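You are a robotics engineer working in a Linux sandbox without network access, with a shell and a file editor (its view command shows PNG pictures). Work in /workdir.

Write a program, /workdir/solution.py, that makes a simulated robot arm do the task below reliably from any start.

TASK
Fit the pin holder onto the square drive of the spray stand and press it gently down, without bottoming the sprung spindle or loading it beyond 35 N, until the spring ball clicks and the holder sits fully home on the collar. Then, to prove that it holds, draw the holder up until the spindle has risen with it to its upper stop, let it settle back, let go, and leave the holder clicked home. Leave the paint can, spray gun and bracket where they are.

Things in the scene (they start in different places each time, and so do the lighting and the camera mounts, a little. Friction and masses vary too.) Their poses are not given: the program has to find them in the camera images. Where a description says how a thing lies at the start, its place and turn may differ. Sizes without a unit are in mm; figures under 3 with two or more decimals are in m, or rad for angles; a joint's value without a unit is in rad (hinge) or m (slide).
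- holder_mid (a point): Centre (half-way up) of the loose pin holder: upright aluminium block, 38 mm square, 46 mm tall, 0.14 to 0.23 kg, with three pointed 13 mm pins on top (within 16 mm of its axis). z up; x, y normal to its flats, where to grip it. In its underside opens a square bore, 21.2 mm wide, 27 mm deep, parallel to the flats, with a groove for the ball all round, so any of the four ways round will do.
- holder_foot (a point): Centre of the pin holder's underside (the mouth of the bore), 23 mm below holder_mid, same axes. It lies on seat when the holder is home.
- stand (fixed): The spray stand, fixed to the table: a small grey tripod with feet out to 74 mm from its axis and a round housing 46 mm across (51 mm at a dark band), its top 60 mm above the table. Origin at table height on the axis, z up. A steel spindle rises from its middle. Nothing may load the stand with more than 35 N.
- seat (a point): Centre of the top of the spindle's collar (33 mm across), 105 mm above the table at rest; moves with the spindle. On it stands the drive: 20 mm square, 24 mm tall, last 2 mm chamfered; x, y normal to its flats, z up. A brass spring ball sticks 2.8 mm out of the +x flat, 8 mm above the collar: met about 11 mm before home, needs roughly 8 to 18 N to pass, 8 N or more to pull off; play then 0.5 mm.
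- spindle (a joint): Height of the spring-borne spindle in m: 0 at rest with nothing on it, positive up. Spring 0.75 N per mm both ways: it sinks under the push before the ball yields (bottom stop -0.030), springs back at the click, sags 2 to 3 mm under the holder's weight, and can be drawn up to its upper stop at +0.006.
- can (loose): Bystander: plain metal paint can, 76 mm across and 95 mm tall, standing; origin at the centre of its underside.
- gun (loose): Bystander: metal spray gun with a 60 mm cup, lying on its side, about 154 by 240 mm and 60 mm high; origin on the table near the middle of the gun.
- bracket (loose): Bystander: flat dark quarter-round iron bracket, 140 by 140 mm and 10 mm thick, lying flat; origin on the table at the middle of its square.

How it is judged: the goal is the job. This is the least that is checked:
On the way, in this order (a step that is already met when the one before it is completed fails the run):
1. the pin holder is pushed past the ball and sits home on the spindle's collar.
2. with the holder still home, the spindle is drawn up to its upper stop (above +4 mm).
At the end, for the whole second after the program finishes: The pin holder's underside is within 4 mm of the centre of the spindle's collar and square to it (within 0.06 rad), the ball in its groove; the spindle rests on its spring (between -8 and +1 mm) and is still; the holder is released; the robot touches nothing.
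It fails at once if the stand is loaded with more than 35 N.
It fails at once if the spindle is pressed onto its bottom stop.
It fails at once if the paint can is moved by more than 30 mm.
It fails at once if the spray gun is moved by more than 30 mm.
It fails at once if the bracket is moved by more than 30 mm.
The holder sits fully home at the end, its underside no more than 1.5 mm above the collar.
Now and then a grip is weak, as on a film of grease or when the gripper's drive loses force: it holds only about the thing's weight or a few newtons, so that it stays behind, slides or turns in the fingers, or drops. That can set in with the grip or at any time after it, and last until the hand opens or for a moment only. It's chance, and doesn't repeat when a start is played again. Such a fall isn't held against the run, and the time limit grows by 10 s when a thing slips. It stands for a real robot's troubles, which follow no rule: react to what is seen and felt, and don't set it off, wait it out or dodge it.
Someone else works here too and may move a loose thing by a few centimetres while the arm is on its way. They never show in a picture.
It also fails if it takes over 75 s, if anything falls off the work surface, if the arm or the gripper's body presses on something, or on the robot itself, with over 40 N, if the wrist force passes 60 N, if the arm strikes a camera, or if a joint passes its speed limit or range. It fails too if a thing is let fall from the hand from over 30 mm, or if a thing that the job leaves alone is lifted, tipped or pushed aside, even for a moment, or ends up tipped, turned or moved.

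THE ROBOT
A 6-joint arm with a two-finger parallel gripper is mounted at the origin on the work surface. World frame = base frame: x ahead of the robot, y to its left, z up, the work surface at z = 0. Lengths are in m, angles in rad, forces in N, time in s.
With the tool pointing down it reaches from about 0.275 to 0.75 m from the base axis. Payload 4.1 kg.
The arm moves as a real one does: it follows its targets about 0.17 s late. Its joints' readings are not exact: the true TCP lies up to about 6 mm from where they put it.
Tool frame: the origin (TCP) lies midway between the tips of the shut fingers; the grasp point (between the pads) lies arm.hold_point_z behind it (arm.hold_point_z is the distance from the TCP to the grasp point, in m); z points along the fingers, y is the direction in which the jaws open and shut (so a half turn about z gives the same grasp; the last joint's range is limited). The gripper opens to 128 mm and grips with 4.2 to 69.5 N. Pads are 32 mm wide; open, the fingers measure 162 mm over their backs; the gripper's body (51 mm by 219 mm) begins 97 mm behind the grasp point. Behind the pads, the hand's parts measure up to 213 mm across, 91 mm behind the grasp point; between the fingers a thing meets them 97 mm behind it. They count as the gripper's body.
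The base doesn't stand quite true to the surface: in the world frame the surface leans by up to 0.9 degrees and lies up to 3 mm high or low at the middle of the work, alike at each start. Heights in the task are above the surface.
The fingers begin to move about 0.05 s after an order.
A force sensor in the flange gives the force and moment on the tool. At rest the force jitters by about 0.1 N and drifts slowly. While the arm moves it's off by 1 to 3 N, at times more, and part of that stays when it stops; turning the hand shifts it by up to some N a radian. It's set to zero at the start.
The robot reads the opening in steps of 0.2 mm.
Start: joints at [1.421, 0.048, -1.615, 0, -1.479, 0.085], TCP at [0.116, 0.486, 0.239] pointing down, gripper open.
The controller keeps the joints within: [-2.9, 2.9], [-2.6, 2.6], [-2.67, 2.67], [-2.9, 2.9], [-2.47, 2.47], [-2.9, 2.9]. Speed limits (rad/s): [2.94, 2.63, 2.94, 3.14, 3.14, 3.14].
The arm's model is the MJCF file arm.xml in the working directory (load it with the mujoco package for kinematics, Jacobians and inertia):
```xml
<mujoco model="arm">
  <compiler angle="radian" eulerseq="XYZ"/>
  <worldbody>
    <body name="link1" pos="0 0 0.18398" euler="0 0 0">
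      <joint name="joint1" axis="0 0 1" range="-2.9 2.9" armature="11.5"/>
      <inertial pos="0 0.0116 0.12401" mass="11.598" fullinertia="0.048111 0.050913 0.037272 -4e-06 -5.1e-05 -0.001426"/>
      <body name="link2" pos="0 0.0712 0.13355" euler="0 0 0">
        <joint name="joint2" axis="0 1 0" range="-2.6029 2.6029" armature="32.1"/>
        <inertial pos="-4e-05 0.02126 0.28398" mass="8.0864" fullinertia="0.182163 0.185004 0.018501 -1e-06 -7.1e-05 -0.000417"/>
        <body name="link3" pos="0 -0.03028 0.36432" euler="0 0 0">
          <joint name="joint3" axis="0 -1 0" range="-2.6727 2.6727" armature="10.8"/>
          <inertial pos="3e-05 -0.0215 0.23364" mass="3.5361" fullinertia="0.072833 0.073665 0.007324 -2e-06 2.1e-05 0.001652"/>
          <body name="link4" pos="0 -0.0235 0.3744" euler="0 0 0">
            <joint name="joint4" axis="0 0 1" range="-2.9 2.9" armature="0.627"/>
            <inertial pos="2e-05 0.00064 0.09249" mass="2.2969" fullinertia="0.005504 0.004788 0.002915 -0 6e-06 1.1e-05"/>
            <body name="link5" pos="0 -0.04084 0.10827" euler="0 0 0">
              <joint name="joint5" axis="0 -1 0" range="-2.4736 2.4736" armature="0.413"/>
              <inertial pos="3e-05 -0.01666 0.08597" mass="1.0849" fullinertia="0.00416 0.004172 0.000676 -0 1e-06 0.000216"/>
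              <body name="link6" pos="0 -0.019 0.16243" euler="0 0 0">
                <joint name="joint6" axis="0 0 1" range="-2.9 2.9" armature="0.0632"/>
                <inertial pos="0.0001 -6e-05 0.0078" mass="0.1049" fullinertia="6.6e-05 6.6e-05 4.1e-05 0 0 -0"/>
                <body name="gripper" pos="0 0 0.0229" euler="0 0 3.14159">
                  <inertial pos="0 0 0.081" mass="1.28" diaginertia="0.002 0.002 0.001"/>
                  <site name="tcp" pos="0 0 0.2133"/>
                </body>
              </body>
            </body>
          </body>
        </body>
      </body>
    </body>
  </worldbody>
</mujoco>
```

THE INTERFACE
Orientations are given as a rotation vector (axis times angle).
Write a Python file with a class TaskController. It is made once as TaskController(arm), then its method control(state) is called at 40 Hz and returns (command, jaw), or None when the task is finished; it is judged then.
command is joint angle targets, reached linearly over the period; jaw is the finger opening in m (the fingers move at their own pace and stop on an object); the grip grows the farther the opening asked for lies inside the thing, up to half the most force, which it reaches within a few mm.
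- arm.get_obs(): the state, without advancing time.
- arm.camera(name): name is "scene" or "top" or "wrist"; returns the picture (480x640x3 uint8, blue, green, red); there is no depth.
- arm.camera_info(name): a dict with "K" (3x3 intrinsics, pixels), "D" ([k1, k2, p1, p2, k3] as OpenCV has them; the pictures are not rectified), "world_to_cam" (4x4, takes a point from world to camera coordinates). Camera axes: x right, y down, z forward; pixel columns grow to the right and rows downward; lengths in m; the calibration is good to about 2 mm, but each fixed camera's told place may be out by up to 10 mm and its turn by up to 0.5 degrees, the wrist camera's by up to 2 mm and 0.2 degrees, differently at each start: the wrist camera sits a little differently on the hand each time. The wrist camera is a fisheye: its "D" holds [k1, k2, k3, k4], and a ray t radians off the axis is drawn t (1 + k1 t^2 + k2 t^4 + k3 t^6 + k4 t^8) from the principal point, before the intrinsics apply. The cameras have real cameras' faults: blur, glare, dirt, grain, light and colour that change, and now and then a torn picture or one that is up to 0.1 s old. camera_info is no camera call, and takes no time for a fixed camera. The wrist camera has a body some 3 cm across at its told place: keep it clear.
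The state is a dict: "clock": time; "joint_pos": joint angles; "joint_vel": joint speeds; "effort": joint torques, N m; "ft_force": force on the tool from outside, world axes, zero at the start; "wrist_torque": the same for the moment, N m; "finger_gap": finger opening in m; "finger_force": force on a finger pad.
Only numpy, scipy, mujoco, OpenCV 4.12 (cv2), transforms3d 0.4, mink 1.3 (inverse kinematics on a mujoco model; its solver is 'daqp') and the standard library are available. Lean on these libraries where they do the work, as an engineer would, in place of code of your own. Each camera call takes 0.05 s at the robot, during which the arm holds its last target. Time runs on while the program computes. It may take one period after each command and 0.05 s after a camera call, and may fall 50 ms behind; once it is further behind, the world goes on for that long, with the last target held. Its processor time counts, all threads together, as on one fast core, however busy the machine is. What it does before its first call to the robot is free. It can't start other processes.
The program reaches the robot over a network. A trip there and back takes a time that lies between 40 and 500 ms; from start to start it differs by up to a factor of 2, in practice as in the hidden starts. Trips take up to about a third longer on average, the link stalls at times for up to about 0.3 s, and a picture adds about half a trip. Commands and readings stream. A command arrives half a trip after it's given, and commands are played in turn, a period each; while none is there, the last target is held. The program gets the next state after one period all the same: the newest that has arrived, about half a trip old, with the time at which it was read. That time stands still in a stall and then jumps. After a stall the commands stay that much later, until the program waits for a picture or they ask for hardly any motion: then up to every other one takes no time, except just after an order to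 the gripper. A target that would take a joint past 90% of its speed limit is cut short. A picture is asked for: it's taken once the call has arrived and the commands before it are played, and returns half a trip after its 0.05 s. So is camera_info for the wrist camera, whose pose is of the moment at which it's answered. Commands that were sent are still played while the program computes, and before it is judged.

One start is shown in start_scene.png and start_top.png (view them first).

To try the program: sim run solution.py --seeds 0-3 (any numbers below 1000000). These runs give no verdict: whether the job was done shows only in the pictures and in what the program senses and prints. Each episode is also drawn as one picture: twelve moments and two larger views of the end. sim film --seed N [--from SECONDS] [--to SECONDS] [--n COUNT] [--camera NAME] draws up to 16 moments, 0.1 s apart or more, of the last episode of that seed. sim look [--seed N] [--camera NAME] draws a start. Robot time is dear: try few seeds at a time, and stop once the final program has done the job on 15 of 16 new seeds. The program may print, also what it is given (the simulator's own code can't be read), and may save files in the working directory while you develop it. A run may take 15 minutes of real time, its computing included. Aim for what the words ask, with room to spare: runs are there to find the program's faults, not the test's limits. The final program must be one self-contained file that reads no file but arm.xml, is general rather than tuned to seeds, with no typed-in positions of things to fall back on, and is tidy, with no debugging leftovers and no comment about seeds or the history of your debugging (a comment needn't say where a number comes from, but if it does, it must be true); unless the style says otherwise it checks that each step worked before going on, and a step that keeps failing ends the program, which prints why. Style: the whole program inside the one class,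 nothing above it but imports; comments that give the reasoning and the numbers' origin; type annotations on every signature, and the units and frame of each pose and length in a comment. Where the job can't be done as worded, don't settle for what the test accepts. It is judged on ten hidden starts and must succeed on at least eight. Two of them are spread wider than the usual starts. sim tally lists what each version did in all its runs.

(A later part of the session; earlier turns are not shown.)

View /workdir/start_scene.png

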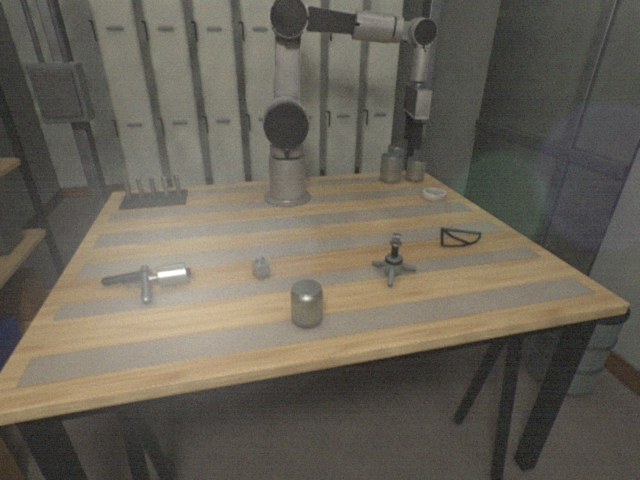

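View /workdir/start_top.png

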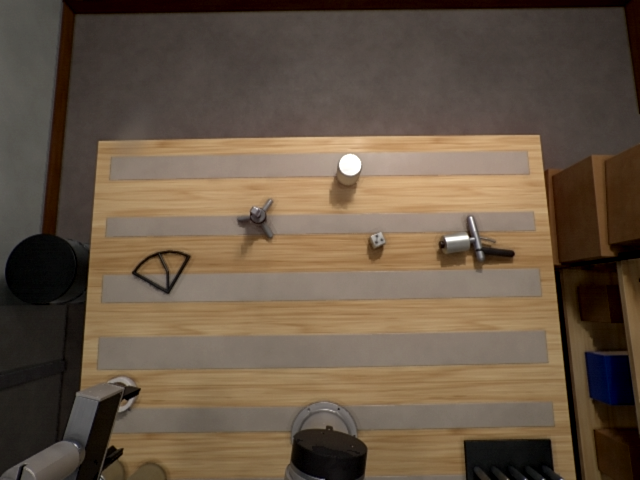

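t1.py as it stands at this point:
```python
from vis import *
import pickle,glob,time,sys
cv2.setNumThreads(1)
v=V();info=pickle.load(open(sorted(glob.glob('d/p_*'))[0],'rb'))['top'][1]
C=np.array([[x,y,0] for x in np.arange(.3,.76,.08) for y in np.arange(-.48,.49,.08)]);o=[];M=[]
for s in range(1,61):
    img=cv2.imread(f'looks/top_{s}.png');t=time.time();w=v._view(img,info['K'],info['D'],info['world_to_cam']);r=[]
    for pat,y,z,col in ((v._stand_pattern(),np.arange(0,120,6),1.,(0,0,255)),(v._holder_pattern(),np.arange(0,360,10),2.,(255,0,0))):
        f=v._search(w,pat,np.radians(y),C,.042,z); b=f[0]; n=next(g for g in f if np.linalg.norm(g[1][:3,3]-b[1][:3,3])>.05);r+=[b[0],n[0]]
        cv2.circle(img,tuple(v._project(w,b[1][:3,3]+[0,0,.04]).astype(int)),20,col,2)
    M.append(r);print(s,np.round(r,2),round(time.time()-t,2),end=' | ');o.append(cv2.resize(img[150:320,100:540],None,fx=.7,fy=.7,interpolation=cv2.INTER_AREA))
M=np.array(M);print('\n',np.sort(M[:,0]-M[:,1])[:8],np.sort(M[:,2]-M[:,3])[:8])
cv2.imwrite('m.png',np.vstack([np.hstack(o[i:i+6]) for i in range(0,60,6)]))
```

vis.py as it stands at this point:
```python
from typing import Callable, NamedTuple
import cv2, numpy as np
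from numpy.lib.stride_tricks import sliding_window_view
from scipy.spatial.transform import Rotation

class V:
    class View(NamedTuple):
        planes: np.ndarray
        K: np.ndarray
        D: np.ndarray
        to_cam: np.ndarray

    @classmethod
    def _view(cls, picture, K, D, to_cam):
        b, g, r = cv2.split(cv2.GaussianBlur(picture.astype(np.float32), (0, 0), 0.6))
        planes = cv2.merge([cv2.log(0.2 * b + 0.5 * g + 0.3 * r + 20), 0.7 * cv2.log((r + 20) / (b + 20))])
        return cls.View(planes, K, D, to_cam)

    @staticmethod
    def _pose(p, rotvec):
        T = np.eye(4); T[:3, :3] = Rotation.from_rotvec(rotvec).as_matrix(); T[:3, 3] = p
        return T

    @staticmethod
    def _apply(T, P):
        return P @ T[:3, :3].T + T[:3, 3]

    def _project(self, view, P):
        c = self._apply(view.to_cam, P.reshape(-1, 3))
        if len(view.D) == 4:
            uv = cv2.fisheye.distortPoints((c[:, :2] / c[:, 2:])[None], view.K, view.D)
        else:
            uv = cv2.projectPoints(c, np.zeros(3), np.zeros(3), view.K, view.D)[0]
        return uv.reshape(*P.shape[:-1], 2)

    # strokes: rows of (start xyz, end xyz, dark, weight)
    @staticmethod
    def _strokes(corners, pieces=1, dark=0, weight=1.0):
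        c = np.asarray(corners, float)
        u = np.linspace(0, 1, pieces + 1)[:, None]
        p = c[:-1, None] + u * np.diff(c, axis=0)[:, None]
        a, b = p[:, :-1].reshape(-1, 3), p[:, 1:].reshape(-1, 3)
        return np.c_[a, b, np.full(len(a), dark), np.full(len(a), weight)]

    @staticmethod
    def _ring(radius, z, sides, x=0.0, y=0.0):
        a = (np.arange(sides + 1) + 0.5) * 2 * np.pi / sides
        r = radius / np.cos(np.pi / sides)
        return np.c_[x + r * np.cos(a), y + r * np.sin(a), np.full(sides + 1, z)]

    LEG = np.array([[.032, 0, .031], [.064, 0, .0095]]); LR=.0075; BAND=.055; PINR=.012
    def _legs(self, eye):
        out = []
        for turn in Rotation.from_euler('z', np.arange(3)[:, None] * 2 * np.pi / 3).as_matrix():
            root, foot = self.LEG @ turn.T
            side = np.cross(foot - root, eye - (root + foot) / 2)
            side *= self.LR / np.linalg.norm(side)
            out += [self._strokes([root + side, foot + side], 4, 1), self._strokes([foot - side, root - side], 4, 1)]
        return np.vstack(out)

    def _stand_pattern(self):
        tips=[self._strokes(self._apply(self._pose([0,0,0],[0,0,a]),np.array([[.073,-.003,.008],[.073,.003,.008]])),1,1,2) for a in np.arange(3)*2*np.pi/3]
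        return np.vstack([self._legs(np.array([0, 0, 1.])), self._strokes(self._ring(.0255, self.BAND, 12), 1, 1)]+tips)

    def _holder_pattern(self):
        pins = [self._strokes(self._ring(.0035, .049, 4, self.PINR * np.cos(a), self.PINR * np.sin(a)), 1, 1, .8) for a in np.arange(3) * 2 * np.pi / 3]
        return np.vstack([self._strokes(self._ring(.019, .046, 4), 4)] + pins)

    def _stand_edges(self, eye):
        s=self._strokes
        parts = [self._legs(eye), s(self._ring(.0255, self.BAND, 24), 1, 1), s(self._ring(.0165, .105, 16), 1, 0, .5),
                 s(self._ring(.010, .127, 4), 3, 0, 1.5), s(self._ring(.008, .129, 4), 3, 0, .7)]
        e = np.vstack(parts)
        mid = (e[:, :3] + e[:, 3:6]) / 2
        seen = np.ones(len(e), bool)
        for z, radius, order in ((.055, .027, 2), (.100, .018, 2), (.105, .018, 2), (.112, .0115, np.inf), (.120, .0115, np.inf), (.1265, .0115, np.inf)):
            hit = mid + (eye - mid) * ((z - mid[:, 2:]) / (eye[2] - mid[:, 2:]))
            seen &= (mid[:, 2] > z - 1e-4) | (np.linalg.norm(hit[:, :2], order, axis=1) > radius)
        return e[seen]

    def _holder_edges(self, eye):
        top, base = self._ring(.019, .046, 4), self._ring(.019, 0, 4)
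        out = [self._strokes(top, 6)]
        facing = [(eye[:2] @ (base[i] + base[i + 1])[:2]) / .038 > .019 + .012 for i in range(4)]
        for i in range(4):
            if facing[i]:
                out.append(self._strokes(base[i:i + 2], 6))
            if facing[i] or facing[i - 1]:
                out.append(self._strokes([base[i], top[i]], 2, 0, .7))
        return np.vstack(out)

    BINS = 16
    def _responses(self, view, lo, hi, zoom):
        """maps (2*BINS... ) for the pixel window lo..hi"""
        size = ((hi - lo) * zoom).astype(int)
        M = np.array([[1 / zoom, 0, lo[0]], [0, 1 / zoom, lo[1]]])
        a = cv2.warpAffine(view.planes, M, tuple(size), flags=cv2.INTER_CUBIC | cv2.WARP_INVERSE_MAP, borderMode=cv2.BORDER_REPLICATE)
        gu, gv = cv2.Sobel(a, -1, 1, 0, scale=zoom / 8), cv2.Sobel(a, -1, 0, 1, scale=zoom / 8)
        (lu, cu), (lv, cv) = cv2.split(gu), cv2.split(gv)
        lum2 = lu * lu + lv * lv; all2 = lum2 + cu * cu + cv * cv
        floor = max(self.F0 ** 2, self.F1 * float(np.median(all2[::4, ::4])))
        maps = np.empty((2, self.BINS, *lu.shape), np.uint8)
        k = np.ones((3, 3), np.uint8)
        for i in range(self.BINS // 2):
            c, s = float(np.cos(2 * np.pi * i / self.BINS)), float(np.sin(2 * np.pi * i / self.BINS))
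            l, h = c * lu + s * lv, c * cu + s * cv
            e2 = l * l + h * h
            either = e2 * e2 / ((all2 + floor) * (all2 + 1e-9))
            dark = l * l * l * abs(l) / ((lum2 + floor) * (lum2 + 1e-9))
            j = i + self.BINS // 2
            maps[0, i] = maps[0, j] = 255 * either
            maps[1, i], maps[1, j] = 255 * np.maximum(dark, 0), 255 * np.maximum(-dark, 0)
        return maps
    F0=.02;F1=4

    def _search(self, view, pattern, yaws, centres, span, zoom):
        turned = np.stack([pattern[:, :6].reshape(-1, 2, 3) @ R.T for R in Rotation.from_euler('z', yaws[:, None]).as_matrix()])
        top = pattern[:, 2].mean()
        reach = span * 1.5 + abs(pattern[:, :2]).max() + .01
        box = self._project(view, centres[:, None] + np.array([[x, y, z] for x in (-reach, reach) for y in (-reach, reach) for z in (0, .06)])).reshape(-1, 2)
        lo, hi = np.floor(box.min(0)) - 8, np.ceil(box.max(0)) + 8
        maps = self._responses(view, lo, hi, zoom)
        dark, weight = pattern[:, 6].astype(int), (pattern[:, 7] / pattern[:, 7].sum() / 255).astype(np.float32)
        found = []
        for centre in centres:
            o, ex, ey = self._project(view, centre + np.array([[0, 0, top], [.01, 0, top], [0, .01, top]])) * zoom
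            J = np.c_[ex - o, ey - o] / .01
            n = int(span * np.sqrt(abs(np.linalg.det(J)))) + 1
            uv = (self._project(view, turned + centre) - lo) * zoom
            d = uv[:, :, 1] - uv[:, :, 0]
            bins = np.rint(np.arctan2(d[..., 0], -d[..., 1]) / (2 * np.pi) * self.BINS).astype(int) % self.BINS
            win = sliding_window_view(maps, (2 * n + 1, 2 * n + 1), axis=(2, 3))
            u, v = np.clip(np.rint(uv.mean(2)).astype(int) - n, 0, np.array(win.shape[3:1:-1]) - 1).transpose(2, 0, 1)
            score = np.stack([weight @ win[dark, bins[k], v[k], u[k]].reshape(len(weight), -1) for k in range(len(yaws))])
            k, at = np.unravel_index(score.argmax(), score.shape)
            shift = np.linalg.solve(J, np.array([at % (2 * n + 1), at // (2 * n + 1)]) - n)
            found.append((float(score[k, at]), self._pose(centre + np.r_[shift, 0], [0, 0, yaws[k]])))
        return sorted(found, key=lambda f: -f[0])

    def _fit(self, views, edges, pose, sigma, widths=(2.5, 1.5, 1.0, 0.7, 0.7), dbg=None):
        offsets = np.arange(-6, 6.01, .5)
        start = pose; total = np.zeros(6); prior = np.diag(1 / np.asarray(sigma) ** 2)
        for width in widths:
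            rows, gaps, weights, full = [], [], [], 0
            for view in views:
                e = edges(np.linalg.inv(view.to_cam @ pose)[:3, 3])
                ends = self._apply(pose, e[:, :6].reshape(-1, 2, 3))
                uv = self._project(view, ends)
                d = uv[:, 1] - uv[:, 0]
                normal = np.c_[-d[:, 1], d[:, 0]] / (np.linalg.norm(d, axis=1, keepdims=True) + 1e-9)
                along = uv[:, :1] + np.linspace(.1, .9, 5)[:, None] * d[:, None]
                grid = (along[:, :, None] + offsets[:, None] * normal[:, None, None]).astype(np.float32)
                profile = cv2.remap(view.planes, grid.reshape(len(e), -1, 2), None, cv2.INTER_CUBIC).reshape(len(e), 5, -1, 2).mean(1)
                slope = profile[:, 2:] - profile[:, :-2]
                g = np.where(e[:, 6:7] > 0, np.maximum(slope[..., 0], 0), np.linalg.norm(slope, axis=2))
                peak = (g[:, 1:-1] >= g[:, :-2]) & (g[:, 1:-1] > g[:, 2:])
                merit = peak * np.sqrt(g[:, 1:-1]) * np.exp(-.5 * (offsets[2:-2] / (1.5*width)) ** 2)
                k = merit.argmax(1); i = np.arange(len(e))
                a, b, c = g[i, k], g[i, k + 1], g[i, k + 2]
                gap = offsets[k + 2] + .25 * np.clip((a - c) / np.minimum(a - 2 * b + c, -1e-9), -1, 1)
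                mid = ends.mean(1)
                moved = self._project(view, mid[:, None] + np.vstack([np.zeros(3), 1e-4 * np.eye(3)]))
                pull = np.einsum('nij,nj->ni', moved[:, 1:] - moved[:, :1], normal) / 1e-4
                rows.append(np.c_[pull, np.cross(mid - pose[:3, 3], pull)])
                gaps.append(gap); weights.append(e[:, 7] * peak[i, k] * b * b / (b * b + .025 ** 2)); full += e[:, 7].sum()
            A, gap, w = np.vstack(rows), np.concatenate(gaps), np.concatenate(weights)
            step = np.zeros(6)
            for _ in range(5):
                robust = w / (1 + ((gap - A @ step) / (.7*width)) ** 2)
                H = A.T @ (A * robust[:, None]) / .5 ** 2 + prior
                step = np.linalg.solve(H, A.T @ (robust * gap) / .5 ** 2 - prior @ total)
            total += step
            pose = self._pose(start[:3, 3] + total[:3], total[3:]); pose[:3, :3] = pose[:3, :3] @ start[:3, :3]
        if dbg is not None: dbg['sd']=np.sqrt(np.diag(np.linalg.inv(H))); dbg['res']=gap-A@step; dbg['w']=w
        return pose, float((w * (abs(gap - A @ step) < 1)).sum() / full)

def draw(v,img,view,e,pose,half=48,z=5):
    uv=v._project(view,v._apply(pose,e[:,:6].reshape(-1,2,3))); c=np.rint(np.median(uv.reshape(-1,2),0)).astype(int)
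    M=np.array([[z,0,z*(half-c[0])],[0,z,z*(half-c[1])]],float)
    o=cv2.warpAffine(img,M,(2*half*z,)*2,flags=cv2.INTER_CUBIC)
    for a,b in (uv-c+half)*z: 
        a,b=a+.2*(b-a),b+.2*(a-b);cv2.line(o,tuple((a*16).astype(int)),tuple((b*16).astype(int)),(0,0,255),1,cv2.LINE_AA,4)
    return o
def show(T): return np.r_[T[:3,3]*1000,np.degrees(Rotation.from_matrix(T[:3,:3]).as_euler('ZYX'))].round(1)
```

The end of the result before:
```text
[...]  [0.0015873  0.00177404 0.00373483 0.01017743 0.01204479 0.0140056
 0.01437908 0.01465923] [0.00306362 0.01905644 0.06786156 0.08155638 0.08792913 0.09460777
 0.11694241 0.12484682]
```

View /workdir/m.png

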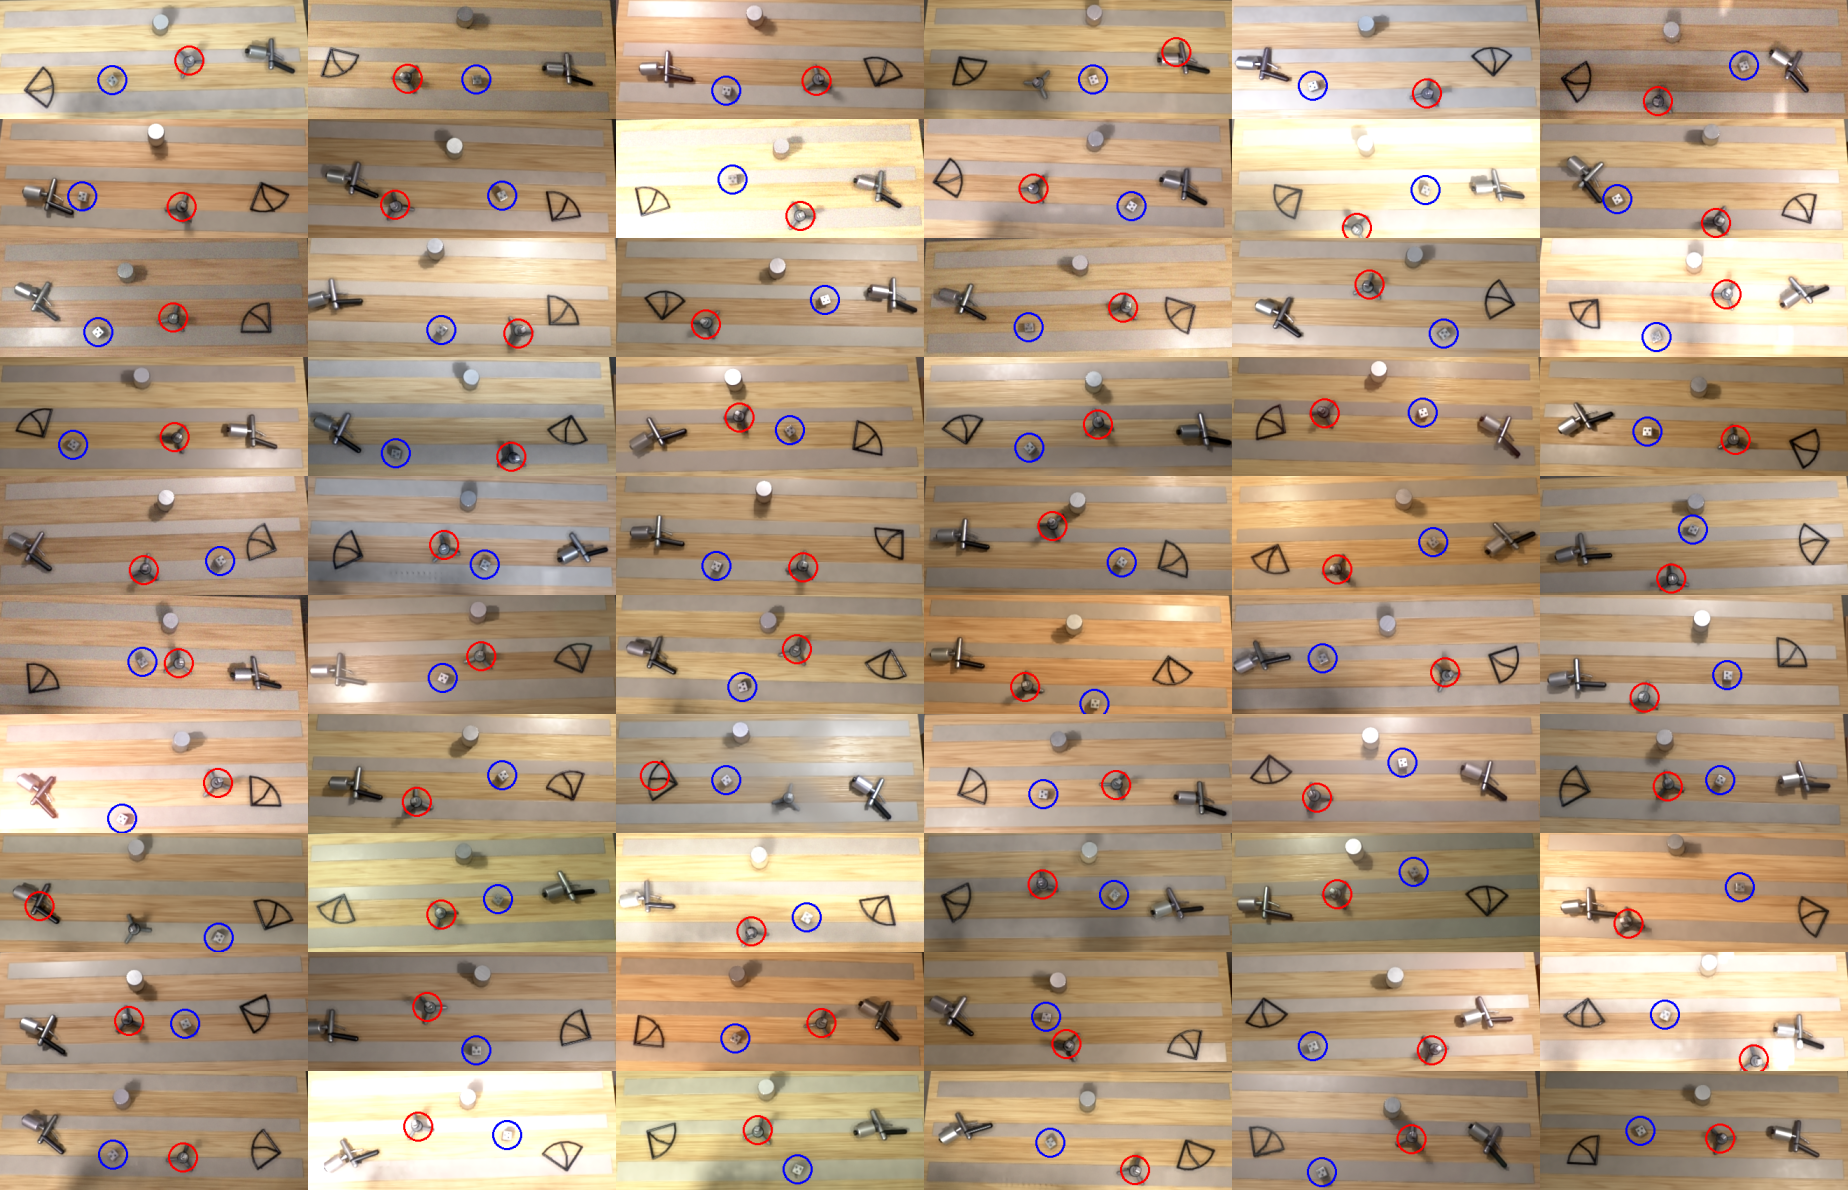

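```bash
cd /workdir; cat > t2.py <<'E'
from vis import *
import pickle,time
np.set_printoptions(precision=2,suppress=True,linewidth=170)
v=V();o=[]
for k,S in ((1,[.612,-.157,0]),(2,[.552,.229,0])):
    D=pickle.load(open(f'd/w{k}.pkl','rb'))[0];W=[v._view(d[1],d[2]['K'],d[2]['D'],d[2]['world_to_cam']) for d in D]
    sc,T=v._search(W[0],v._stand_pattern(),np.radians(np.arange(0,120,3)),np.array([S]),.035,1.)[0];print(sc,show(T))
    best=[]
    for a in range(3):
        P,q=v._fit(W[:1],v._stand_edges,T@v._pose([0,0,0],[0,0,a*2*np.pi/3]),[.01,.01,.005,.01,.01,.1]);print(a,q,show(P));best.append((q,P))
    T=max(best,key=lambda b:b[0])[1]
    for ids in ([0],[1],[2],[3],[9],[0,1,2],[0,1,2,3,4,9]):
        g={};t=time.time();P,q=v._fit([W[i] for i in ids],v._stand_edges,T,[.01,.01,.005,.01,.01,.1],dbg=g);print(ids,round(q,2),show(P),(P@[0,0,.129,1])[:3]*1000,g['sd']*1000,round(time.time()-t,3))
    for i in (0,1,2,3,4,9): o.append(draw(v,D[i][1],W[i],v._stand_edges(np.linalg.inv(W[i].to_cam@P)[:3,3]),P))
cv2.imwrite('m.png',np.vstack([np.hstack(o[i:i+4]) for i in (0,4,8)]))
E
python t2.py
```

View /workdir/m.png

```text
0.575630247592926 [ 613.6 -165.4    0.    36.     0.     0. ]
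0 0.7543044801724783 [ 613.2 -164.8   -0.5   36.4   -0.6    0.3]
1 0.690428774178088 [ 613.2 -164.7    0.3  156.4   -0.1   -0.8]
2 0.6738989656980252 [ 613.5 -165.     0.1  -83.5    0.2    0.8]
[0] 0.77 [ 613.3 -164.5   -0.8   36.3   -0.9    0.4] [ 612.32 -166.41  128.21] [0.34 0.36 2.14 3.79 3.48 5.96] 0.011
[1] 0.74 [ 613.  -163.7   -4.1   36.    -0.9    0.9] [ 612.52 -166.55  124.87] [0.31 0.34 1.57 3.47 3.11 5.52] 0.011
[2] 0.8 [ 613.6 -163.6   -3.9   36.1   -1.1    1.2] [ 613.08 -167.19  125.  ] [0.44 0.31 1.58 3.1  3.48 5.13] 0.011
[3] 0.78 [ 611.1 -164.5   -2.9   36.3   -0.6    1.6] [ 612.01 -168.17  126.05] [0.24 0.32 1.47 3.27 2.59 4.6 ] 0.011
[9] 0.74 [ 613.5 -164.7   -2.2   36.1   -1.     0.4] [ 612.32 -166.78  126.8 ] [0.29 0.32 1.56 3.2  2.93 5.2 ] 0.01
[0, 1, 2] 0.73 [ 613.1 -163.7   -5.5   35.9   -1.1    1. ] [ 612.42 -167.07  123.41] [0.19 0.2  0.72 2.06 1.98 3.25] 0.029
[0, 1, 2, 3, 4, 9] 0.63 [ 613.  -164.1   -2.    36.2   -0.7    1. ] [ 613.04 -166.81  126.97] [0.13 0.16 0.22 1.63 1.42 2.42] 0.059
0.5594771504402161 [532.3 222.1   0.   84.    0.    0. ]
0 0.598896444180518 [534.  223.3   3.4  86.5   0.4  -0. ]
1 0.5828755996856061 [ 533.4  223.5    1.5 -153.3   -0.7   -0.2]
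2 0.6295775103136583 [533.8 223.7   1.3 -33.3   0.2   0. ]
[0] 0.63 [533.8 223.7   1.8 -33.3   0.2  -0. ] [534.17 223.52 130.79] [0.44 0.4  2.2  4.21 4.31 8.04] 0.011
[1] 0.71 [534.  224.1   1.  -33.2  -0.2   0.6] [532.82 223.35 130.04] [0.41 0.36 1.56 3.52 3.93 7.09] 0.011
[2] 0.69 [534.5 224.8  -0.3 -33.2  -0.2   0.9] [533.   223.36 128.69] [0.6  0.39 1.57 3.92 4.9  9.88] 0.011
[3] 0.65 [533.1 223.3   0.4 -33.6   1.2   0.3] [535.01 221.25 129.41] [0.28 0.34 1.59 3.54 3.05 5.45] 0.011
[9] 0.66 [534.5 225.2   1.5 -32.4  -0.3   0.8] [532.94 223.93 130.46] [0.41 0.37 1.7  3.73 3.95 7.59] 0.011
[0, 1, 2] 0.67 [534.6 224.3  -0.4 -32.4  -0.5   0.8] [532.7  223.43 128.6 ] [0.25 0.23 0.74 2.34 2.54 4.57] 0.03
[0, 1, 2, 3, 4, 9] 0.6 [534.4 224.2   3.4 -32.8   0.1   0.3] [534.21 223.6  132.42] [0.16 0.18 0.16 1.75 1.55 2.95] 0.06
```

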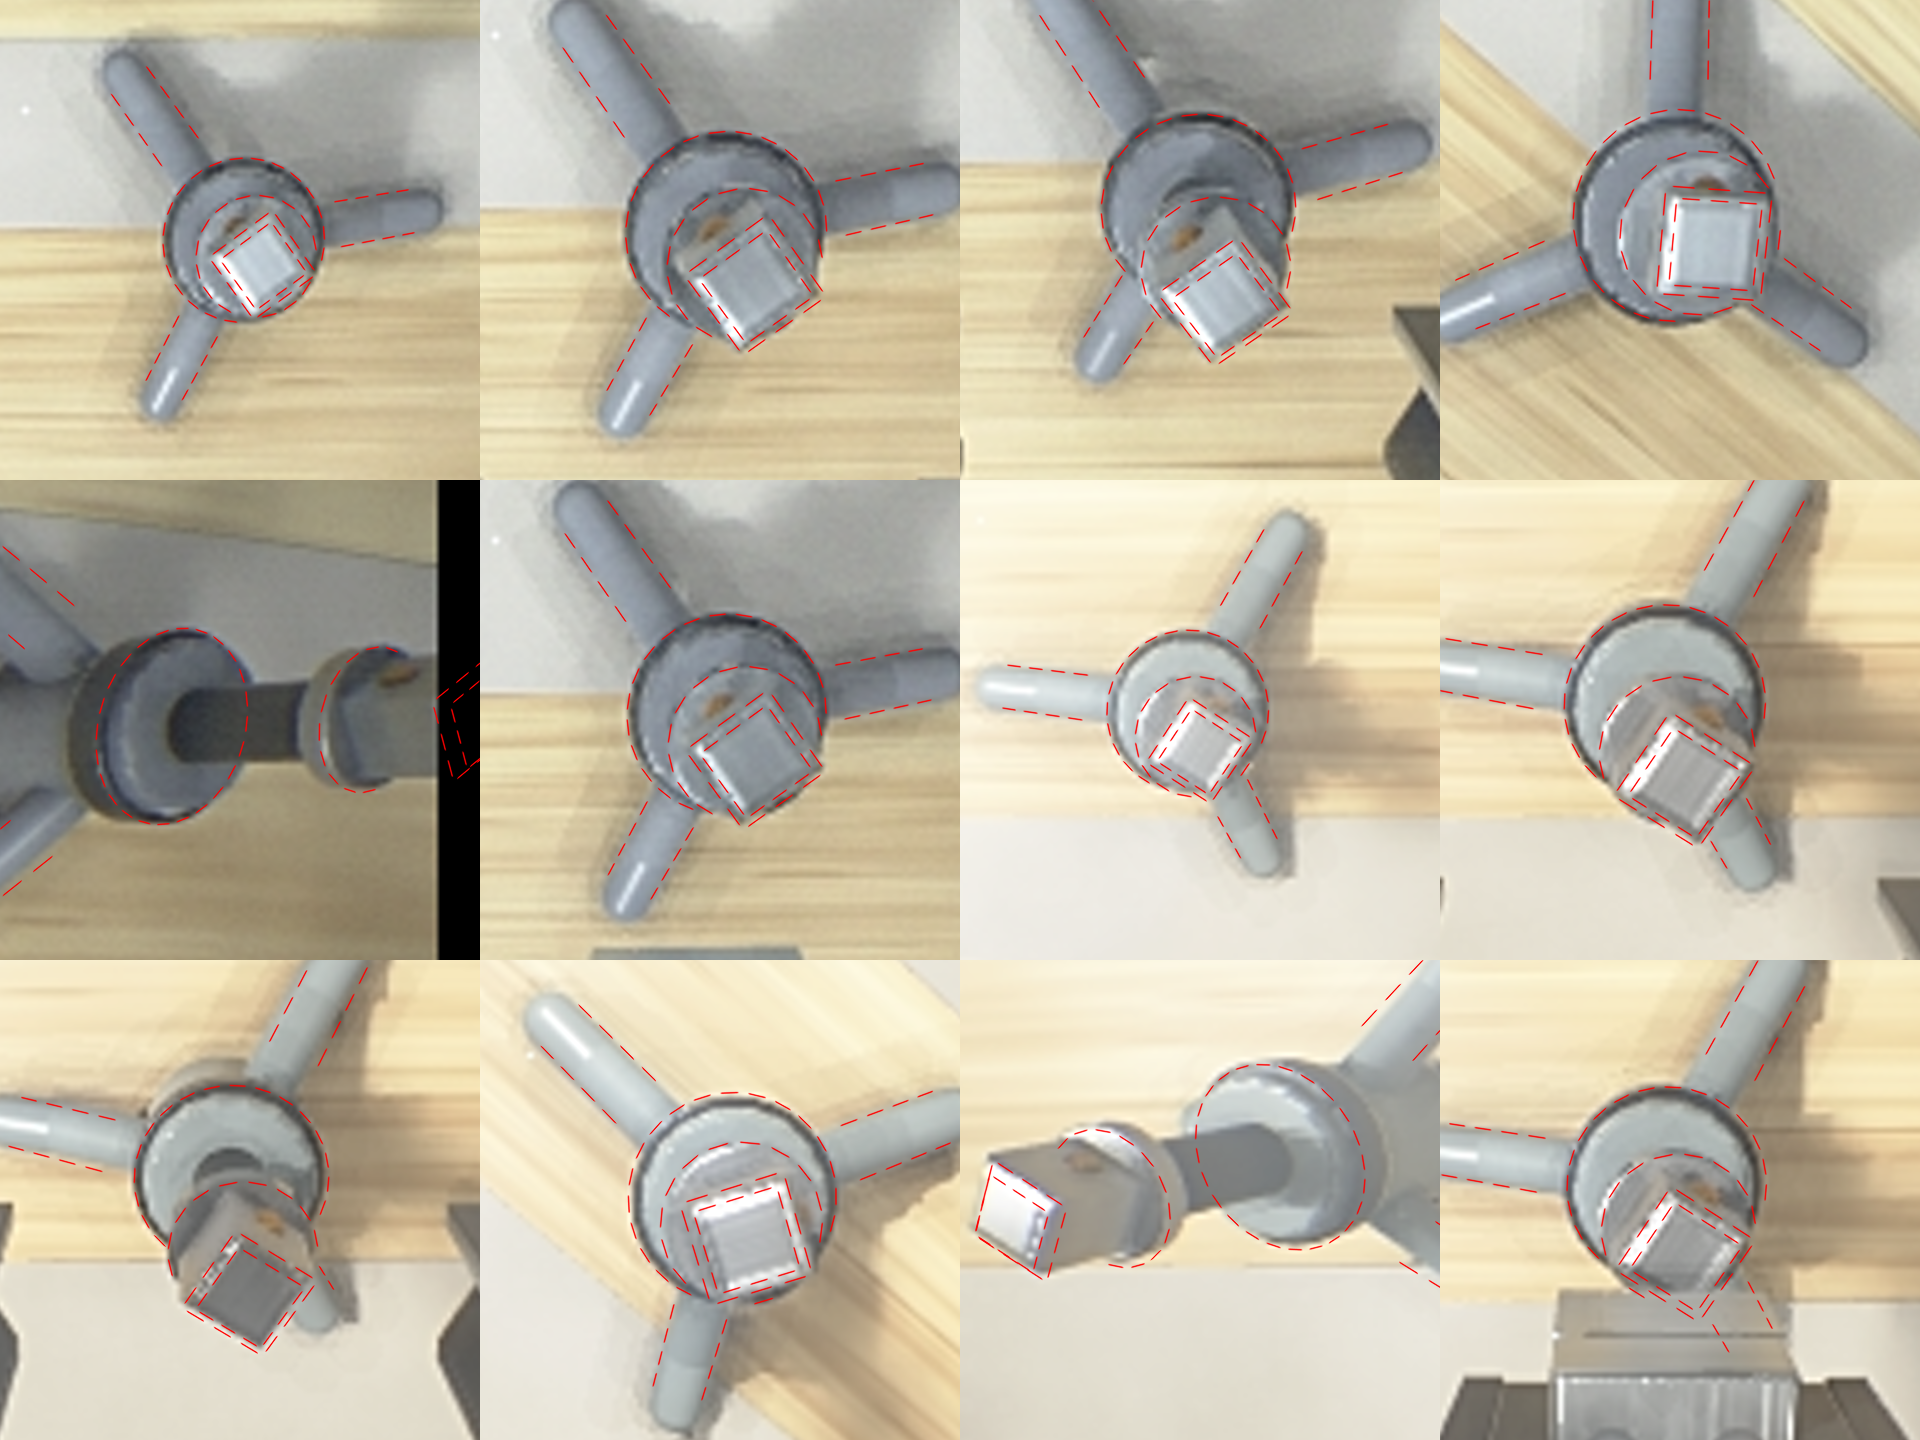

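```bash
cd /workdir; cat > t3.py <<'E'
from vis import *
import pickle,time
np.set_printoptions(precision=2,suppress=True,linewidth=170)
v=V();S=[]
for k,p,y in ((1,[.6131,-.164,-.003],36),(2,[.534,.224,0.001],-33)):
    D=pickle.load(open(f'd/w{k}.pkl','rb'))[0];W=[v._view(d[1],d[2]['K'],d[2]['D'],d[2]['world_to_cam']) for d in D];T=v._pose(p,[0,0,np.radians(y)])
    S+=[(W[i],T) for i in ((0,1,2,3,9) if k==1 else (0,1,2,3,4))]
    e=v._stand_pattern();uv=v._project(W[0],v._apply(T,e[:,:6].reshape(-1,2,3)));d=uv[:,1]-uv[:,0]
    b=np.rint(np.arctan2(d[:,0],-d[:,1])/2/np.pi*16).astype(int)%16;m=v._responses(W[0],np.zeros(2),np.array([640,480.]),1.);u=np.rint(uv.mean(1)).astype(int)
    print(m[1,b,u[:,1],u[:,0]])
def cost():
    c=0
    for w,T in S:
        g={};v._fit([w],v._stand_edges,T,[.01,.01,.003,.01,.01,.1],(1.5,1,1),dbg=g);c+=(g['w']*np.exp(-g['res']**2/.5)).sum()/g['w'].sum()
    return c/len(S)
def setp(p): v.LEG=np.array([[.032,0,p[0]],[.064,0,p[1]]]);v.LR=p[2];v.BAND=p[3]
p=np.array([.031,.0095,.0075,.055])
for it in range(2):
  for i,R in ((2,np.arange(.006,.008,.00025)),(3,np.arange(.048,.06,.001)),(0,np.arange(.022,.04,.002)),(1,np.arange(.004,.016,.0015))):
    c=[]
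    for r in R:p[i]=r;setp(p);c.append(cost())
    p[i]=R[np.argmax(c)];print(i,p*1000,np.round(np.array(c)*100,1))
E
python t3.py
```

```text
[161   0 172 149 111   0 114 125 109  74   0 189   0   0   0   0 190 221 161 188 228 154   0  19 243 250 167 240  91   1   0  36 181 252 219 220 221   0 200]
[  0   0   0   0 182   5  48   0  64 202 171 214 184  57 167 203 221 168 114 184   0   0   0   0 252 245 244 194 236 247 201   0 224 173 234 100 176   9   0]
2 [31.    9.5   7.75 55.  ] [57.8 57.4 57.2 58.  59.1 60.4 61.3 61.9]
3 [31.    9.5   7.75 57.  ] [55.8 56.  55.9 55.9 55.8 55.3 55.4 61.9 62.5 62.7 61.9 61.5]
0 [26.    9.5   7.75 57.  ] [63.5 63.9 64.3 63.5 63.2 62.2 61.7 61.2 61. ]
1 [26.   14.5   7.75 57.  ] [63.  63.  63.4 63.8 64.2 64.2 64.5 64.5]
2 [26.   14.5   7.75 57.  ] [58.8 59.1 59.  59.5 60.5 61.8 63.2 64.5]
3 [26.   14.5   7.75 57.  ] [57.3 57.5 57.3 57.1 56.5 56.2 56.9 63.1 63.8 64.5 63.7 62.7]
0 [26.   14.5   7.75 57.  ] [63.7 64.2 64.5 63.6 63.1 62.8 62.7 62.6 62. ]
1 [26.   14.5   7.75 57.  ] [63.  63.  63.4 63.8 64.2 64.2 64.5 64.5]
```

```bash
cd /workdir; cat > t3.py <<'E'
from vis import *
import pickle,time
np.set_printoptions(precision=2,suppress=True,linewidth=170)
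v=V();S=[]
for k,p,y in ((1,[.6131,-.164,-.003],36),(2,[.534,.224,0.001],-33)):
    D=pickle.load(open(f'd/w{k}.pkl','rb'))[0];W=[v._view(d[1],d[2]['K'],d[2]['D'],d[2]['world_to_cam']) for d in D];T=v._pose(p,[0,0,np.radians(y)])
    S+=[(W[i],T) for i in ((0,1,2,3,9) if k==1 else (0,1,2,3,4))]
for w,T in S:
    P,q=v._fit([w],v._stand_edges,T,[.01,.01,.001,.01,.01,.1])
    eye=np.linalg.inv(w.to_cam@P)[:3,3];g={}
    e=v._legs(eye);v._fit([w],v._legs,P,[1e-6]*6,(2.5,),dbg=g);print(q,g['res'],'\n    ',g['w'])
E
python t3.py
```

```text
0.7875349281109214 [ 0.02  2.07  0.19  0.16  2.48  2.61  2.72  0.52  0.43  0.99  3.31  1.41  0.91  2.34  2.88  0.05 -0.43 -0.11  0.37  0.92  0.29  0.24  2.39  2.33] 
     [0.92 0.9  0.76 0.82 0.94 0.92 0.85 0.56 0.54 0.69 0.82 0.8  0.79 0.86 0.83 0.84 0.95 0.93 0.9  0.92 0.93 0.85 0.93 0.84]
0.681253714734371 [-0.1   0.03  0.1   0.14  3.01  3.03  0.06 -0.62  0.45  2.74  2.82  2.54  0.44  1.15  1.71  3.21 -0.65 -0.4   0.22  0.61  0.1   0.39 -0.11 -0.12] 
     [0.9  0.72 0.77 0.77 0.89 0.83 0.63 0.62 0.52 0.64 0.75 0.78 0.86 0.79 0.77 0.64 0.95 0.95 0.94 0.83 0.9  0.91 0.87 0.9 ]
0.7848270748241808 [ 0.18  2.64  0.51  0.1   2.68  2.93  2.85 -0.59  0.17  0.08  2.    0.04  0.82  0.85  3.25  1.48 -0.83 -0.89 -0.1   0.78  0.03  0.35 -0.03  3.21] 
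     [0.98 0.76 0.64 0.82 0.88 0.84 0.77 0.83 0.87 0.66 0.69 0.71 0.94 0.81 0.75 0.57 0.94 0.87 0.65 0.83 0.91 0.81 0.67 0.85]
0.7208077375926754 [-0.31 -0.   -0.03  0.57  0.2   0.28  0.18 -0.32  0.69  1.08  2.65  1.27  0.02  1.18  1.51  2.17 -0.08 -0.05  0.13  0.29  0.54  0.63  2.44 -0.55] 
     [0.88 0.85 0.87 0.87 0.92 0.8  0.6  0.58 0.49 0.53 0.75 0.73 0.87 0.74 0.86 0.87 0.98 0.95 0.89 0.91 0.93 0.92 0.89 0.91]
0.7380877110283309 [-0.17  2.08 -0.03  0.06  2.81  2.89  2.92 -0.83  0.12  0.51  2.01  1.86  1.9   1.7   3.75 -0.34 -0.51 -0.25  0.21  0.69 -0.07  0.2  -0.38 -0.28] 
     [0.92 0.79 0.9  0.9  0.89 0.82 0.78 0.5  0.53 0.65 0.73 0.77 0.85 0.73 0.84 0.31 0.95 0.92 0.88 0.88 0.94 0.92 0.79 0.66]
0.6590626497862112 [ 2.08  2.41  2.33  4.63  1.    1.5   3.34  3.35  0.74  0.65  0.21 -0.03  0.98  0.51  0.54  0.2  -0.01  0.3   0.89  0.65  3.93 -5.    2.48  3.12] 
     [0.75 0.71 0.78 0.96 0.87 0.77 0.74 0.74 0.84 0.87 0.89 0.86 0.9  0.86 0.84 0.84 0.92 0.75 0.8  0.88 0.96 0.   0.59 0.61]
0.6934719176269692 [ 1.23  3.03  3.22  2.25  1.12  2.17  4.4  -1.42  2.26  1.3   0.3  -0.11  1.09  0.57  0.27 -0.06  5.1   3.45  0.36  1.07  2.06  2.75 -0.54  4.55] 
     [0.41 0.84 0.81 0.85 0.88 0.77 0.74 0.37 0.95 0.92 0.94 0.95 0.93 0.92 0.92 0.94 0.97 0.98 0.73 0.89 0.9  0.85 0.49 0.5 ]
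0.6847293847770297 [ 3.15  1.23  1.53  1.62  1.05  2.43  3.23 -1.51  3.71  2.68  0.95 -0.    1.26  0.56  0.06 -0.28 -0.48 -2.14  5.13  5.09  2.13 -2.68  1.99  2.59] 
     [0.5  0.84 0.53 0.82 0.9  0.72 0.53 0.36 0.94 0.94 0.9  0.94 0.89 0.89 0.79 0.75 0.55 0.23 0.1  0.07 0.85 0.73 0.89 0.93]
0.6492608542101542 [ 0.64  1.09  1.12  1.17  1.65  2.74  3.01 -1.13  0.11  0.1   0.12 -0.05  1.11  0.91  0.65  0.54  0.22  0.48  0.75  0.79  4.15  4.94  3.8   3.94] 
     [0.28 0.41 0.76 0.86 0.84 0.73 0.6  0.35 0.87 0.89 0.91 0.92 0.93 0.93 0.93 0.91 0.89 0.65 0.77 0.85 0.98 0.94 0.47 0.58]
0.527169948960304 [ 1.95  1.92  1.69  2.62 -0.07 -1.18 -1.84 -2.09 -2.64 -3.61  3.13  1.64 -5.   -5.   -5.   -3.06 -2.38 -2.   -1.28  0.05  1.32  1.9   2.1   2.32] 
     [0.9  0.97 0.9  0.33 0.76 0.73 0.87 0.88 0.99 0.98 0.67 0.6  0.   0.   0.   0.06 0.96 0.96 0.9  0.9  0.24 0.84 0.98 0.92]
```

```bash
cd /workdir; cat > t4.py <<'E'
from vis import *
import pickle
np.set_printoptions(precision=2,suppress=True,linewidth=200)
v=V();D=pickle.load(open('d/w1.pkl','rb'))[0];d=D[3];w=v._view(d[1],d[2]['K'],d[2]['D'],d[2]['world_to_cam'])
print(d[1][145,328:356].T);print(w.planes[145,328:356].T)
a=w.planes[130:240,285:395]
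cv2.imwrite('m.png',np.hstack([cv2.resize(cv2.normalize(a[...,i],None,0,255,cv2.NORM_MINMAX),None,fx=7,fy=7,interpolation=0) for i in (0,1)]).astype('u1'))
E
python t4.py
```

View /workdir/m.png

```text
[[190 193 193 185 171 174 176 158 167 176 175 174 172 167 159 147 134 115 124 128 126 126 135 140 143 146 152 165]
 [197 199 199 189 175 179 177 155 158 166 164 164 162 157 150 139 128 111 124 130 128 128 138 143 146 149 155 168]
 [194 197 198 189 175 177 173 148 150 157 155 155 153 148 142 132 122 108 122 128 126 126 137 141 144 147 152 164]]
[[ 5.38  5.38  5.37  5.34  5.28  5.28  5.26  5.18  5.18  5.22  5.22  5.21  5.2   5.17  5.13  5.07  4.99  4.91  4.95  4.99  4.99  5.    5.05  5.09  5.1   5.12  5.17  5.24]
 [ 0.01  0.01  0.01  0.01  0.01  0.01 -0.01 -0.04 -0.06 -0.07 -0.07 -0.07 -0.07 -0.07 -0.07 -0.06 -0.06 -0.04 -0.01 -0.    0.    0.    0.01  0.01  0.    0.    0.   -0.  ]]
```

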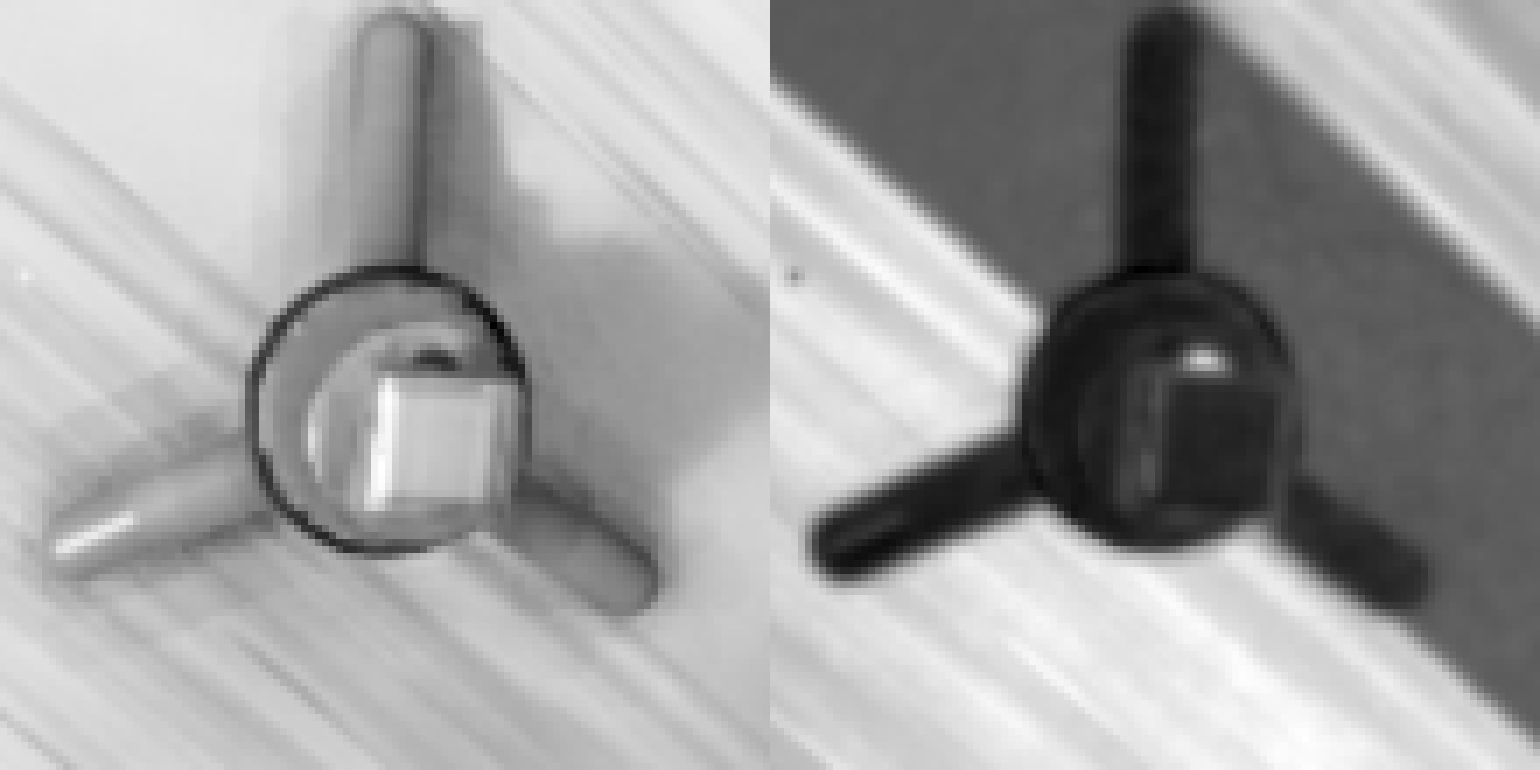

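```bash
cd /workdir; python - <<'E'
s=open('vis.py').read()
s=s.replace("root + side, foot + side], 4, 1)","root + side, foot + side], 4, 2)").replace("root - side], 4, 1)","root - side], 4, 2)").replace("[.073,.003,.008]])),1,1,2)","[.073,.003,.008]])),1,2,1)")
s=s.replace("0.7 * cv2.log((r + 20) / (b + 20))","cv2.log((r + 20) / (b + 20))")
s=s.replace("maps = np.empty((2,","col2=cu*cu+cv*cv; cfloor=max(self.C0**2,self.F1*float(np.median(col2[::4,::4])))\n        maps = np.empty((3,")
s=s.replace("        return maps\n","            blue=h*h*h*abs(h)/((col2+cfloor)*(col2+1e-9))\n            maps[2,i],maps[2,j]=255*np.maximum(blue,0),255*np.maximum(-blue,0)\n        return maps\n").replace("F0=.02;","C0=.01;F0=.02;")
s=s.replace("g = np.where(e[:, 6:7] > 0, np.maximum(slope[..., 0], 0), np.linalg.norm(slope, axis=2))","g = np.choose(e[:, 6:7].astype(int), [np.linalg.norm(slope, axis=2), slope[..., 0].clip(0), 2*slope[..., 1].clip(0)])")
s=s.replace("((.055, .027, 2), (.100","((self.BAND, .027, 2), (.100")
open('vis.py','w').write(s)
E
cat > t3.py <<'E'
from vis import *
import pickle,time
np.set_printoptions(precision=2,suppress=True,linewidth=170)
v=V();S=[]
for k,p,y in ((1,[.6131,-.164,-.003],36),(2,[.534,.224,0.001],-33)):
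    D=pickle.load(open(f'd/w{k}.pkl','rb'))[0];W=[v._view(d[1],d[2]['K'],d[2]['D'],d[2]['world_to_cam']) for d in D];T=v._pose(p,[0,0,np.radians(y)])
    S+=[(W[i],T) for i in ((0,1,2,3,9) if k==1 else (0,1,2,3,4))]
def cost():
    c=0
    for w,T in S:
        g={};v._fit([w],v._stand_edges,T,[.01,.01,.003,.01,.01,.1],(1.5,1,1),dbg=g);c+=(g['w']*np.exp(-g['res']**2/.5)).sum()/g['w'].sum()
    return c/len(S)
def setp(p): v.LEG=np.array([[.032,0,p[0]],[.064,0,p[1]]]);v.LR=p[2];v.BAND=p[3]
p=np.array([.031,.0095,.0075,.055])
for it in range(2):
  for i,R in ((2,np.arange(.006,.008,.00025)),(3,np.arange(.048,.06,.001)),(0,np.arange(.022,.04,.002)),(1,np.arange(.004,.016,.0015))):
    c=[]
    for r in R:p[i]=r;setp(p);c.append(cost())
    p[i]=R[np.argmax(c)];print(i,p*1000,np.round(np.array(c)*100,1))
E
python t3.py; sed -i 's/LR=.0075/LR=.007/' vis.py;  OMP_NUM_THREADS=1 python t1.py
```

```text
2 [31.   9.5  7.5 55. ] [55.5 57.7 60.7 63.8 66.3 68.5 69.7 69.7]
3 [31.   9.5  7.5 56. ] [66.6 67.3 67.8 68.6 68.5 69.1 69.3 69.7 70.2 70.  69.5 68.3]
0 [26.   9.5  7.5 56. ] [70.6 72.  72.1 71.3 70.7 69.6 68.9 67.6 66.6]
1 [26.  13.   7.5 56. ] [69.6 70.  71.  71.4 72.3 72.4 72.5 72. ]
2 [26.  13.   7.5 56. ] [57.8 58.4 61.4 64.3 67.9 70.9 72.5 71.3]
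3 [26.  13.   7.5 56. ] [69.  69.7 70.2 70.3 70.9 70.9 71.8 72.1 72.5 72.4 71.5 70.2]
0 [26.  13.   7.5 56. ] [71.1 71.8 72.5 72.1 71.2 70.5 69.1 68.5 67.6]
1 [26.  13.   7.5 56. ] [69.6 70.  71.  71.4 72.3 72.4 72.5 72. ]
1 [0.77 0.51 0.75 0.5 ] 0.41 | 2 [0.7  0.43 0.7  0.6 ] 0.41 | 3 [0.66 0.47 0.69 0.56] 0.42 | 4 [0.82 0.51 0.85 0.52] 0.4 | 5 [0.75 0.42 0.87 0.56] 0.4 | 6 [0.68 0.41 0.82 0.49] 0.4 | 7 [0.78 0.52 0.79 0.61] 0.4 | 8 [0.66 0.45 0.75 0.56] 0.4 | 9 [0.59 0.43 0.65 0.53] 0.4 | 10 [0.73 0.5  0.83 0.51] 0.41 | 11 [0.81 0.43 0.79 0.55] 0.4 | 12 [0.59 0.49 0.87 0.58] 0.4 | 13 [0.78 0.41 0.8  0.51] 0.4 | 14 [0.71 0.45 0.58 0.57] 0.4 | 15 [0.75 0.39 0.85 0.51] 0.4 | 16 [0.68 0.48 0.77 0.53] 0.4 | 17 [0.78 0.52 0.76 0.6 ] 0.4 | 18 [0.75 0.46 0.56 0.54] 0.41 | 19 [0.77 0.43 0.8  0.61] 0.4 | 20 [0.7  0.4  0.74 0.57] 0.4 | 21 [0.64 0.47 0.69 0.58] 0.4 | 22 [0.75 0.39 0.77 0.55] 0.4 | 23 [0.59 0.45 0.84 0.54] 0.4 | 24 [0.67 0.45 0.88 0.62] 0.39 | 25 [0.72 0.42 0.74 0.52] 0.4 | 26 [0.76 0.47 0.72 0.55] 0.4 | 27 [0.71 0.51 0.75 0.53] 0.4 | 28 [0.7  0.49 0.81 0.54] 0.4 | 29 [0.51 0.48 0.82 0.54] 0.41 | 30 [0.73 0.44 0.78 0.58] 0.41 | 31 [0.71 0.46 0.68 0.51] 0.41 | 32 [0.73 0.47 0.88 0.54] 0.4 | 33 [0.7  0.5  0.81 0.53] 0.4 | 34 [0.64 0.42 0.76 0.57] 0.4 | 35 [0.74 0.42 0.78 0.56] 0.4 | 36 [0.72 0.48 0.79 0.57] 0.4 | 37 [0.75 0.48 0.83 0.55] 0.41 | 38 [0.76 0.47 0.69 0.56] 0.4 | 39 [0.69 0.46 0.81 0.54] 0.42 | 40 [0.85 0.47 0.81 0.53] 0.41 | 41 [0.72 0.48 0.86 0.54] 0.41 | 42 [0.75 0.54 0.79 0.53] 0.4 | 43 [0.79 0.53 0.89 0.56] 0.41 | 44 [0.76 0.49 0.64 0.55] 0.4 | 45 [0.67 0.44 0.73 0.62] 0.4 | 46 [0.7  0.54 0.66 0.52] 0.41 | 47 [0.57 0.45 0.76 0.56] 0.41 | 48 [0.58 0.47 0.72 0.58] 0.4 | 49 [0.76 0.51 0.83 0.62] 0.4 | 50 [0.74 0.38 0.8  0.54] 0.4 | 51 [0.68 0.52 0.73 0.52] 0.41 | 52 [0.76 0.43 0.85 0.56] 0.39 | 53 [0.69 0.48 0.84 0.53] 0.4 | 54 [0.76 0.47 0.76 0.54] 0.4 | 55 [0.7  0.48 0.76 0.56] 0.4 | 56 [0.72 0.46 0.72 0.58] 0.4 | 57 [0.74 0.45 0.85 0.54] 0.4 | 58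 [0.69 0.44 0.8  0.58] 0.41 | 59 [0.73 0.5  0.72 0.52] 0.41 | 60 [0.77 0.51 0.89 0.57] 0.41 | 
 [0.02865764 0.10457519 0.11322275 0.12508801 0.14449474 0.15505278
 0.15947711 0.16319761] [0.01586998 0.02291667 0.0941484  0.09543526 0.10637254 0.10974276
 0.11675847 0.12763476]
```

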